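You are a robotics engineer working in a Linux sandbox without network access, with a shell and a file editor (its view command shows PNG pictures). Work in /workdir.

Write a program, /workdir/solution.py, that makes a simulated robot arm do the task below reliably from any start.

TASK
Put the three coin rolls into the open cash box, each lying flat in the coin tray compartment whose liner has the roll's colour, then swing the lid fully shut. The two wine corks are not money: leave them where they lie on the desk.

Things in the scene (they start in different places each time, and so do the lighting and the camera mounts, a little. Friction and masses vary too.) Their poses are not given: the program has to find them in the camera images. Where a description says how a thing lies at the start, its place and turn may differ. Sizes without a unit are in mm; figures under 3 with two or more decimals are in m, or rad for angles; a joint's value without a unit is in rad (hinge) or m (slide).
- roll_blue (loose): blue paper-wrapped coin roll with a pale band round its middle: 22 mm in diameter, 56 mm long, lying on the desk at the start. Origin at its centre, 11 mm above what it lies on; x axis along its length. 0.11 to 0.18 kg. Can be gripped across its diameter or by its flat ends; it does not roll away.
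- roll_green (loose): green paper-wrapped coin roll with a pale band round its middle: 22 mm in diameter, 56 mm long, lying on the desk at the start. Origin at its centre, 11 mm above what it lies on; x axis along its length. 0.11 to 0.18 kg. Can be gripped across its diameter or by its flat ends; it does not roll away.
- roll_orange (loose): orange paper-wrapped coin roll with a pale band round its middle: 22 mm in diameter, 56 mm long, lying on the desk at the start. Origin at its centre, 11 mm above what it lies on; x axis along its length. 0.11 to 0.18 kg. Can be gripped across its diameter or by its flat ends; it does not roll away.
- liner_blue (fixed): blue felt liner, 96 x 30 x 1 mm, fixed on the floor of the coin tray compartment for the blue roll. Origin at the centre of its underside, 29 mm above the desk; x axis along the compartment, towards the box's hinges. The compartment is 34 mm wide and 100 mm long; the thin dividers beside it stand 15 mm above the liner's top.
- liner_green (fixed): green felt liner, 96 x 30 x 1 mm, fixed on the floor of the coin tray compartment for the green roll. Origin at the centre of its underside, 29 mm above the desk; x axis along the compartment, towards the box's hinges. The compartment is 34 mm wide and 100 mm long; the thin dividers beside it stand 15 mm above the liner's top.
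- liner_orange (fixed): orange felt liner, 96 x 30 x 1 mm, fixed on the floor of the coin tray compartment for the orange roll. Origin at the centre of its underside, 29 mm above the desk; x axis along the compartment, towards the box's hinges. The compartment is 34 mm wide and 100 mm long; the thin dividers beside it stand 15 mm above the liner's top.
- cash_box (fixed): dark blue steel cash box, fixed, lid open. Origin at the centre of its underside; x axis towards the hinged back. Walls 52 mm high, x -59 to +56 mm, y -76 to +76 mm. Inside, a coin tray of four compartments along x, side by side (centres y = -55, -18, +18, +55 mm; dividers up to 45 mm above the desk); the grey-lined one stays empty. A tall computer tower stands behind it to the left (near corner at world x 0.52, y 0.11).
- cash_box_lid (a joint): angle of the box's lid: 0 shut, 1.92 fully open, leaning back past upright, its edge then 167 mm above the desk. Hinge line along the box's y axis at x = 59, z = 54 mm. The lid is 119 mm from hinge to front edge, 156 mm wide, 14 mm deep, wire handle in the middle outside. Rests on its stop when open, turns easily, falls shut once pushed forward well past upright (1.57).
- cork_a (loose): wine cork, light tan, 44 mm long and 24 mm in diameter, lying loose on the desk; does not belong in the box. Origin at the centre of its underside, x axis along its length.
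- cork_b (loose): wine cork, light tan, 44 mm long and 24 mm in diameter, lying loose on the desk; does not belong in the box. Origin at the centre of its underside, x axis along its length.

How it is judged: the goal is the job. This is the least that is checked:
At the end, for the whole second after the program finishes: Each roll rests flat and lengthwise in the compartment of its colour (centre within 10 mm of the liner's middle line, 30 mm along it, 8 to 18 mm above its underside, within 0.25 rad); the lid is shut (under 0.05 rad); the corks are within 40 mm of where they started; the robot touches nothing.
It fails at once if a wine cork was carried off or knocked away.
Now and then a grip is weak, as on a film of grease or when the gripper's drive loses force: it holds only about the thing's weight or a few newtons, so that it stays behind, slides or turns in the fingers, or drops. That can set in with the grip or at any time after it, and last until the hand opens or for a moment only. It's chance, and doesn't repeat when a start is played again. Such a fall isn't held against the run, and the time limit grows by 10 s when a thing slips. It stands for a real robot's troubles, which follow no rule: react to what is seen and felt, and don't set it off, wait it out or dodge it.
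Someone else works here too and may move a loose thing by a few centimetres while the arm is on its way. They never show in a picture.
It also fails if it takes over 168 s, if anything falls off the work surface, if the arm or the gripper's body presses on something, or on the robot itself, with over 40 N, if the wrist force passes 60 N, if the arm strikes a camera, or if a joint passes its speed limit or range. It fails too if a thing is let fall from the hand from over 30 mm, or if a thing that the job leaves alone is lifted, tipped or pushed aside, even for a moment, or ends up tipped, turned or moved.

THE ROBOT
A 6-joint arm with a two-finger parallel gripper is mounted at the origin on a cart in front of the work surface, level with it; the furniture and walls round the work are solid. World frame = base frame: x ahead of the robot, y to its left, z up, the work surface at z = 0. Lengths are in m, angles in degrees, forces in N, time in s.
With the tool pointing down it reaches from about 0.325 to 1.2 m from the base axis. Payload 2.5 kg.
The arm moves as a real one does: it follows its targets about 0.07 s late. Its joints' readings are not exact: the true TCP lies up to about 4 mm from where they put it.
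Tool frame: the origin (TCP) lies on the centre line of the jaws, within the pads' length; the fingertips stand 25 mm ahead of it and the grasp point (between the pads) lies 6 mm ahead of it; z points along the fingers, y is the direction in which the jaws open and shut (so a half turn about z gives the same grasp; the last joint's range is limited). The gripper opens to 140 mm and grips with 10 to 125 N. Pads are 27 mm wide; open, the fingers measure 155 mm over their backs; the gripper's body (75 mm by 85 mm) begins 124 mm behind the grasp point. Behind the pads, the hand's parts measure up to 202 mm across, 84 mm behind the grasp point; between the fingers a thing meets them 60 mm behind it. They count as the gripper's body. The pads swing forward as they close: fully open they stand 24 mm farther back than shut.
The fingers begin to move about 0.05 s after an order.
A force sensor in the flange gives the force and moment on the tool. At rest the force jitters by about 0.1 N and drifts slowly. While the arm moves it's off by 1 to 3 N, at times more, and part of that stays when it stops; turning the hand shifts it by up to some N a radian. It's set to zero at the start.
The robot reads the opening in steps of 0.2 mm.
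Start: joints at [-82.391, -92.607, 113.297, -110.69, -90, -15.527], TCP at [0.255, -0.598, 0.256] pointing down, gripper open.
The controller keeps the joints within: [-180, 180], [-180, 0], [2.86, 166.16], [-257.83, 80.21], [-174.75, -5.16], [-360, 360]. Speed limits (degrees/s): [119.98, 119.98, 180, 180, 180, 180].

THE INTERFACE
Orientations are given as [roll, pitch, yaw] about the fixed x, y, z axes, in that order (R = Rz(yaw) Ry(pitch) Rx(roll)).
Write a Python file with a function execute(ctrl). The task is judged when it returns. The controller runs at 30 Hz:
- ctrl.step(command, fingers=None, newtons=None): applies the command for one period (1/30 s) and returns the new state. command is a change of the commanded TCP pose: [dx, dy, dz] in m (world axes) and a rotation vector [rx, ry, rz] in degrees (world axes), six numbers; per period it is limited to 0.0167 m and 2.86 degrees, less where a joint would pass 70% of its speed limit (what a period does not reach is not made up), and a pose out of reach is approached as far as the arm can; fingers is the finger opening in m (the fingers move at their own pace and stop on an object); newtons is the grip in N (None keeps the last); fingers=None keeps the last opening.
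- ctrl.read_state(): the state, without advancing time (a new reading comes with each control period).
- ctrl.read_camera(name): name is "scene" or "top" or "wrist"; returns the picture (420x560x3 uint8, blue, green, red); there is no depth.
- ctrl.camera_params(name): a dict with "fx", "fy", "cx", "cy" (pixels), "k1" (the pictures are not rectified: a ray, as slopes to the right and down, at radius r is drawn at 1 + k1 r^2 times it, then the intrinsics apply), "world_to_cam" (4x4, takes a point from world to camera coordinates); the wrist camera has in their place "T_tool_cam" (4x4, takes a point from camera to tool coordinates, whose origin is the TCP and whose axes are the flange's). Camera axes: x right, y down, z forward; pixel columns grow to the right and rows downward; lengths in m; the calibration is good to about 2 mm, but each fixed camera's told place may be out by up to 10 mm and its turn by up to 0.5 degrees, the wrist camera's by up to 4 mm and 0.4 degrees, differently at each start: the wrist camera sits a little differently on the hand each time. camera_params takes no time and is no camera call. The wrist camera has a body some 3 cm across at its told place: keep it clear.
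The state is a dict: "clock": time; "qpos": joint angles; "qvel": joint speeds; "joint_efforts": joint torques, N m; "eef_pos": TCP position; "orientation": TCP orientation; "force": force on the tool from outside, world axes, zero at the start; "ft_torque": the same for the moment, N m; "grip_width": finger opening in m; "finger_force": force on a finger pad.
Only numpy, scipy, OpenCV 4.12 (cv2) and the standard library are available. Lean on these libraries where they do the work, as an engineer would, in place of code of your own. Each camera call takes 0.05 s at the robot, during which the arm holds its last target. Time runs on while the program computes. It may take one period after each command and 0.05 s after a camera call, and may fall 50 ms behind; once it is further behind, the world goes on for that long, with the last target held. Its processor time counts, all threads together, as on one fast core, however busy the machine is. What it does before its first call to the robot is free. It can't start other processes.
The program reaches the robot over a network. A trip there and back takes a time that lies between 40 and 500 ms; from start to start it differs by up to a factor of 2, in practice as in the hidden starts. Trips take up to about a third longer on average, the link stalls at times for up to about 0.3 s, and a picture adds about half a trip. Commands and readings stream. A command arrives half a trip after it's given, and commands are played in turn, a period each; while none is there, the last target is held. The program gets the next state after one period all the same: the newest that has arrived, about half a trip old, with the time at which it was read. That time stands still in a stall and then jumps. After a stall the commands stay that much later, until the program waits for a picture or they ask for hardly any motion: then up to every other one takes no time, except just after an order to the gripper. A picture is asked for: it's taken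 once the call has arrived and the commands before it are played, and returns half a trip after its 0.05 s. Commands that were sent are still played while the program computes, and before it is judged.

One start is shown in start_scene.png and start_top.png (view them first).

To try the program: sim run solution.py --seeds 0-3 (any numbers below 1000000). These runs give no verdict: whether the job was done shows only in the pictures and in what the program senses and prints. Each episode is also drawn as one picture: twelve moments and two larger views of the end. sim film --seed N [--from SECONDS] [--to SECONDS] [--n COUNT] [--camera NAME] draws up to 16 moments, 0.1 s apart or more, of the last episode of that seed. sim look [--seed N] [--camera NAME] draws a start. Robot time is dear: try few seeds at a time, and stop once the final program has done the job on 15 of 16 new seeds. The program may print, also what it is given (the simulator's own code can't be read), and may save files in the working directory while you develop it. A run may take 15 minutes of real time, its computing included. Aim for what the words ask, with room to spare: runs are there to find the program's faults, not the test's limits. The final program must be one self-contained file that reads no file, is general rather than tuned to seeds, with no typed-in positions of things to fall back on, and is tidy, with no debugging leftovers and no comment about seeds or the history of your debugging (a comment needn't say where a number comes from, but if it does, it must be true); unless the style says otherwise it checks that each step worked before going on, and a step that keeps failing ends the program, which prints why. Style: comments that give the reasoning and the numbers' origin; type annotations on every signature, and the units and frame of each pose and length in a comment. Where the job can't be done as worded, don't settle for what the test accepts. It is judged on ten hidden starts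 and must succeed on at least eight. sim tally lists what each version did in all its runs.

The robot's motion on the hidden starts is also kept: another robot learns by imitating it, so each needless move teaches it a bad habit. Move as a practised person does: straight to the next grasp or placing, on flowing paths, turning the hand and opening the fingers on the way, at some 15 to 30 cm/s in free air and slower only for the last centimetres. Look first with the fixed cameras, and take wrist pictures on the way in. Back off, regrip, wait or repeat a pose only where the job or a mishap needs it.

View /workdir/start_scene.png

View /workdir/start_top.png

```bash
cd /workdir; ls -la; sim --help; sim run --help; sim look --help; sim film --help; nproc; python3 -V
```

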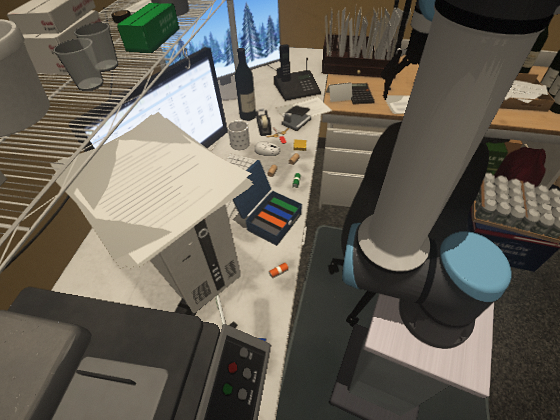

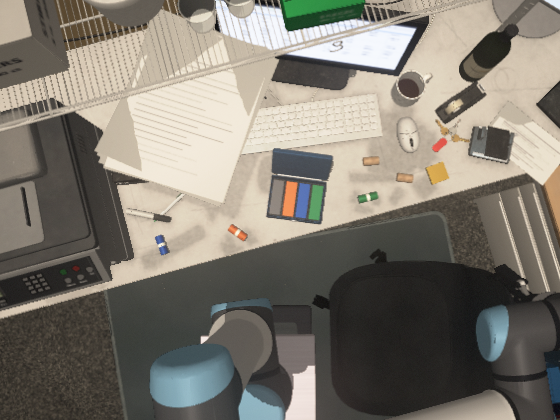

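```text
total 748
drwxr-xr-x  3 agent agent   4096 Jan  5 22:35 .
drwxr-xr-x 23 root  root    4096 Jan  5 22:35 ..
drwxr-xr-x  2 agent agent   4096 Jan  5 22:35 pics
-rw-r--r--  1 agent agent 390094 Jan  1  1970 start_scene.png
-rw-r--r--  1 agent agent 357022 Jan  1  1970 start_top.png
usage: sim [-h] {run,look,film,tally} ...

positional arguments:
  {run,look,film,tally}

options:
  -h, --help            show this help message and exit
usage: sim run [-h] [--seeds SEEDS] [--film] program

positional arguments:
  program

options:
  -h, --help     show this help message and exit
  --seeds SEEDS
  --film
usage: sim look [-h] [--seed SEED] [--camera CAMERA]

options:
  -h, --help       show this help message and exit
  --seed SEED
  --camera CAMERA
usage: sim film [-h] [--seed SEED] [--from START] [--to STOP] [--n N]
                [--camera CAMERA]

options:
  -h, --help       show this help message and exit
  --seed SEED
  --from START
  --to STOP
  --n N
  --camera CAMERA
4
Python 3.13.15
```

```bash
cd /workdir; mkdir -p dev; cat > dev/cap.py <<'E'
import numpy as np, cv2, pickle, time
def execute(ctrl):
    d={}
    s=ctrl.read_state(); print(s)
    for n in ("top","scene","wrist"):
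        d[n]=ctrl.read_camera(n); d[n+"_p"]=ctrl.camera_params(n); print(n,d[n+"_p"],ctrl.read_state()['clock'])
    d['s']=s
    pickle.dump(d,open("/workdir/dev/cap_%d.pkl"%(time.time()*1000),"wb"))
E
sim run dev/cap.py --seeds 0; ls dev pics; for s in 1 2 3; do sim look --seed $s --camera top; done; sim look --seed 1; sim tally
```

```text
seed 0: ran (2.28 s)
  peaks (forces smoothed over 0.04 s; joint_speed as a share of its limit): {'wrist_N': 0.04, 'joint_speed': 0.0}
  printed:
    {'clock': 0.0, 'qpos': array([ -82.39168877,  -92.60735114,  113.2973448 , -110.68958096,
            -90.00023686,  -15.52808979]), 'qvel': array([ 0.02621507, -0.0089614 , -0.01570036, -0.05195815, -0.01429358,
            0.00611286]), 'joint_efforts': array([ 1.10841944e-02, -4.02827767e+01, -4.46503018e+01, -4.25430390e+00,
           -7.28535362e-03,  3.36759807e-03]), 'eef_pos': array([ 0.25538707, -0.59773424,  0.25620767]), 'orientation': array([ 1.79999882e+02,  4.61038064e-04, -6.68635990e+01]), 'force': array([0., 0., 0.]), 'ft_torque': array([-7.32330783e-05, -1.03041281e-03,  6.23307424e-04]), 'finger_force': 0.0, 'grip_width': 0.140045}
    top {'fx': 574.2931230180096, 'fy': 574.2931230180096, 'cx': 281.2117404832396, 'cy': 207.60557642878663, 'k1': -0.025660125083276315, 'world_to_cam': array([[-1.70586104e-04, -9.99999338e-01,  1.13831638e-03,
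            -6.69242921e-02],
           [-9.96166915e-01,  7.03606786e-05, -8.74726946e-02,
             5.25480013e-01],
           [ 8.74725566e-02, -1.14887475e-03, -9.96166267e-01,
             1.57800060e+00],
           [ 0.00000000e+00,  0.00000000e+00,  0.00000000e+00,
             1.00000000e+00]])} 0.25
    scene {'fx': 326.4404949192414, 'fy': 326.4404949192414, 'cx': 280.97683241636724, 'cy': 211.39881491192355, 'k1': -0.0464556936590568, 'world_to_cam': array([[-0.91505132, -0.40305035, -0.01521484,  0.40533839],
           [-0.30077875,  0.70702354, -0.64003894,  0.2542173 ],
           [ 0.26872517, -0.58109218, -0.76819181,  0.8652212 ],
           [ 0.        ,  0.        ,  0.        ,  1.        ]])} 0.55
    wrist {'fx': 375.6344029252071, 'fy': 375.6344029252071, 'cx': 281.9291790366563, 'cy': 206.75411574329794, 'k1': -0.07086801459907971, 'T_tool_cam': array([[-1.79395231e-04, -9.75787582e-01, -2.18720282e-01,
             7.47366540e-02],
           [ 9.99999967e-01, -1.34360023e-04, -2.20776888e-04,
            -3.83706564e-03],
           [ 1.86044084e-04, -2.18720314e-01,  9.75787574e-01,
            -1.99389234e-01],
           [ 0.00000000e+00,  0.00000000e+00,  0.00000000e+00,
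             1.00000000e+00]])} 0.8917
1 run
dev:
cap.py
cap_1799188607159.pkl

pics:
picture: /workdir/pics/look_1.png
picture: /workdir/pics/look_2.png
picture: /workdir/pics/look_3.png
picture: /workdir/pics/look_4.png
version 1, dev/cap.py: 1 runs, on seeds 0; peak wrist force 0 N, highest fall 0 mm, largest shift of a thing to be left alone 0 mm
The program as it stands hasn't run.
```

```bash
cd /workdir; sim run dev/cap.py --seeds 1-11 | grep -E "^seed|\]\]\)\}"; cat > dev/v.py <<'E'
import glob,pickle,cv2,numpy as np
ds=[pickle.load(open(f,'rb')) for f in sorted(glob.glob('dev/cap_*.pkl'))]
t=[cv2.resize(d['top'][90:300,90:490],None,fx=1.6,fy=1.6,interpolation=cv2.INTER_CUBIC) for d in ds]
cv2.imwrite('dev/a.png',np.vstack([np.hstack(t[i:i+3]) for i in range(0,12,3)]))
cv2.imwrite('dev/b.png',np.hstack([cv2.resize(ds[0]['scene'],None,fx=2,fy=2,interpolation=cv2.INTER_CUBIC),np.vstack([ds[0]['wrist'],ds[1]['scene']])]))
for d in ds:
  print(np.linalg.inv(d['top_p']['world_to_cam'])[:3,3],np.linalg.inv(d['scene_p']['world_to_cam'])[:3,3],d['wrist_p']['T_tool_cam'][:3,3],d['wrist_p']['fx'])
E
python3 dev/v.py
```

View /workdir/dev/a.png

View /workdir/dev/b.png

```text
seed 1: ran (2.37 s)
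             1.00000000e+00]])} 0.2583
           [ 0.        ,  0.        ,  0.        ,  1.        ]])} 0.5833
             1.00000000e+00]])} 0.9667
seed 2: ran (2.33 s)
           [ 0.        ,  0.        ,  0.        ,  1.        ]])} 0.225
             1.00000000e+00]])} 0.5833
             1.00000000e+00]])} 0.9333
seed 3: ran (2.54 s)
             1.00000000e+00]])} 0.3
           [ 0.        ,  0.        ,  0.        ,  1.        ]])} 0.7083
             1.00000000e+00]])} 1.1167
seed 4: ran (2.29 s)
           [ 0.        ,  0.        ,  0.        ,  1.        ]])} 0.225
           [ 0.        ,  0.        ,  0.        ,  1.        ]])} 0.5667
             1.00000000e+00]])} 0.9
seed 5: ran (2.15 s)
             1.00000000e+00]])} 0.2
           [ 0.        ,  0.        ,  0.        ,  1.        ]])} 0.475
             1.00000000e+00]])} 0.7667
seed 6: ran (2.13 s)
             1.00000000e+00]])} 0.2
           [ 0.        ,  0.        ,  0.        ,  1.        ]])} 0.4833
             1.00000000e+00]])} 0.75
seed 7: ran (2.43 s)
           [ 0.        ,  0.        ,  0.        ,  1.        ]])} 0.2667
           [ 0.        ,  0.        ,  0.        ,  1.        ]])} 0.6417
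             1.00000000e+00]])} 1.0167
seed 8: ran (2.29 s)
           [ 0.        ,  0.        ,  0.        ,  1.        ]])} 0.2583
           [ 0.        ,  0.        ,  0.        ,  1.        ]])} 0.5917
             1.00000000e+00]])} 0.9
seed 9: ran (2.3 s)
           [ 0.        ,  0.        ,  0.        ,  1.        ]])} 0.25
           [ 0.        ,  0.        ,  0.        ,  1.        ]])} 0.575
             1.00000000e+00]])} 0.9083
seed 10: ran (2.18 s)
           [ 0.        ,  0.        ,  0.        ,  1.        ]])} 0.2083
           [ 0.        ,  0.        ,  0.        ,  1.        ]])} 0.5083
             1.00000000e+00]])} 0.8
seed 11: ran (2.56 s)
             1.00000000e+00]])} 0.3
           [ 0.        ,  0.        ,  0.        ,  1.        ]])} 0.7167
             1.00000000e+00]])} 1.1417
[ 0.38542264 -0.0651483   1.6179923 ] [0.21486188 0.48640744 0.83353197] [ 0.07473665 -0.00383707 -0.19938923] 375.6344029252071
[ 0.38025176 -0.07432895  1.61033257] [0.23276344 0.50596067 0.83237027] [ 0.07473634 -0.0038352  -0.19939325] 375.6344029252071
[ 0.38481513 -0.08394354  1.63774361] [0.21976965 0.50190989 0.84271183] [ 0.07473493 -0.00383942 -0.19939228] 375.6344029252071
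[ 0.37003026 -0.08376644  1.64367054] [0.20891513 0.48933039 0.83815827] [ 0.07473332 -0.00384295 -0.19939305] 375.6344029252071
[ 0.38326212 -0.07670297  1.60518205] [0.22583039 0.51150713 0.85760415] [ 0.07473759 -0.00383151 -0.19939402] 375.6344029252071
[ 0.3589379  -0.07724319  1.63636551] [0.22367342 0.51659574 0.83313479] [ 0.07473326 -0.00384458 -0.19939082] 375.6344029252071
[ 0.36494921 -0.09496834  1.64012491] [0.23352964 0.51764882 0.85831276] [ 0.07473596 -0.00383598 -0.19939355] 375.6344029252071
[ 0.38056611 -0.06751732  1.60808941] [0.19986108 0.4963784  0.82796948] [ 0.07473667 -0.00382963 -0.19940031] 375.6344029252071
[ 0.35772116 -0.07269832  1.63214804] [0.20229154 0.50826202 0.85100927] [ 0.07473233 -0.00384354 -0.19939593] 375.6344029252071
[ 0.37185294 -0.08335219  1.64151304] [0.2016441  0.51118948 0.8313425 ] [ 0.07473706 -0.00383655 -0.19938846] 375.6344029252071
[ 0.35907163 -0.07980065  1.63615638] [0.20895184 0.52075574 0.83220809] [ 0.07473795 -0.00383748 -0.19938357] 375.6344029252071
[ 0.35767453 -0.0788021   1.60990123] [0.20143607 0.51121695 0.85140173] [ 0.07473454 -0.00383672 -0.19939781] 375.6344029252071
```

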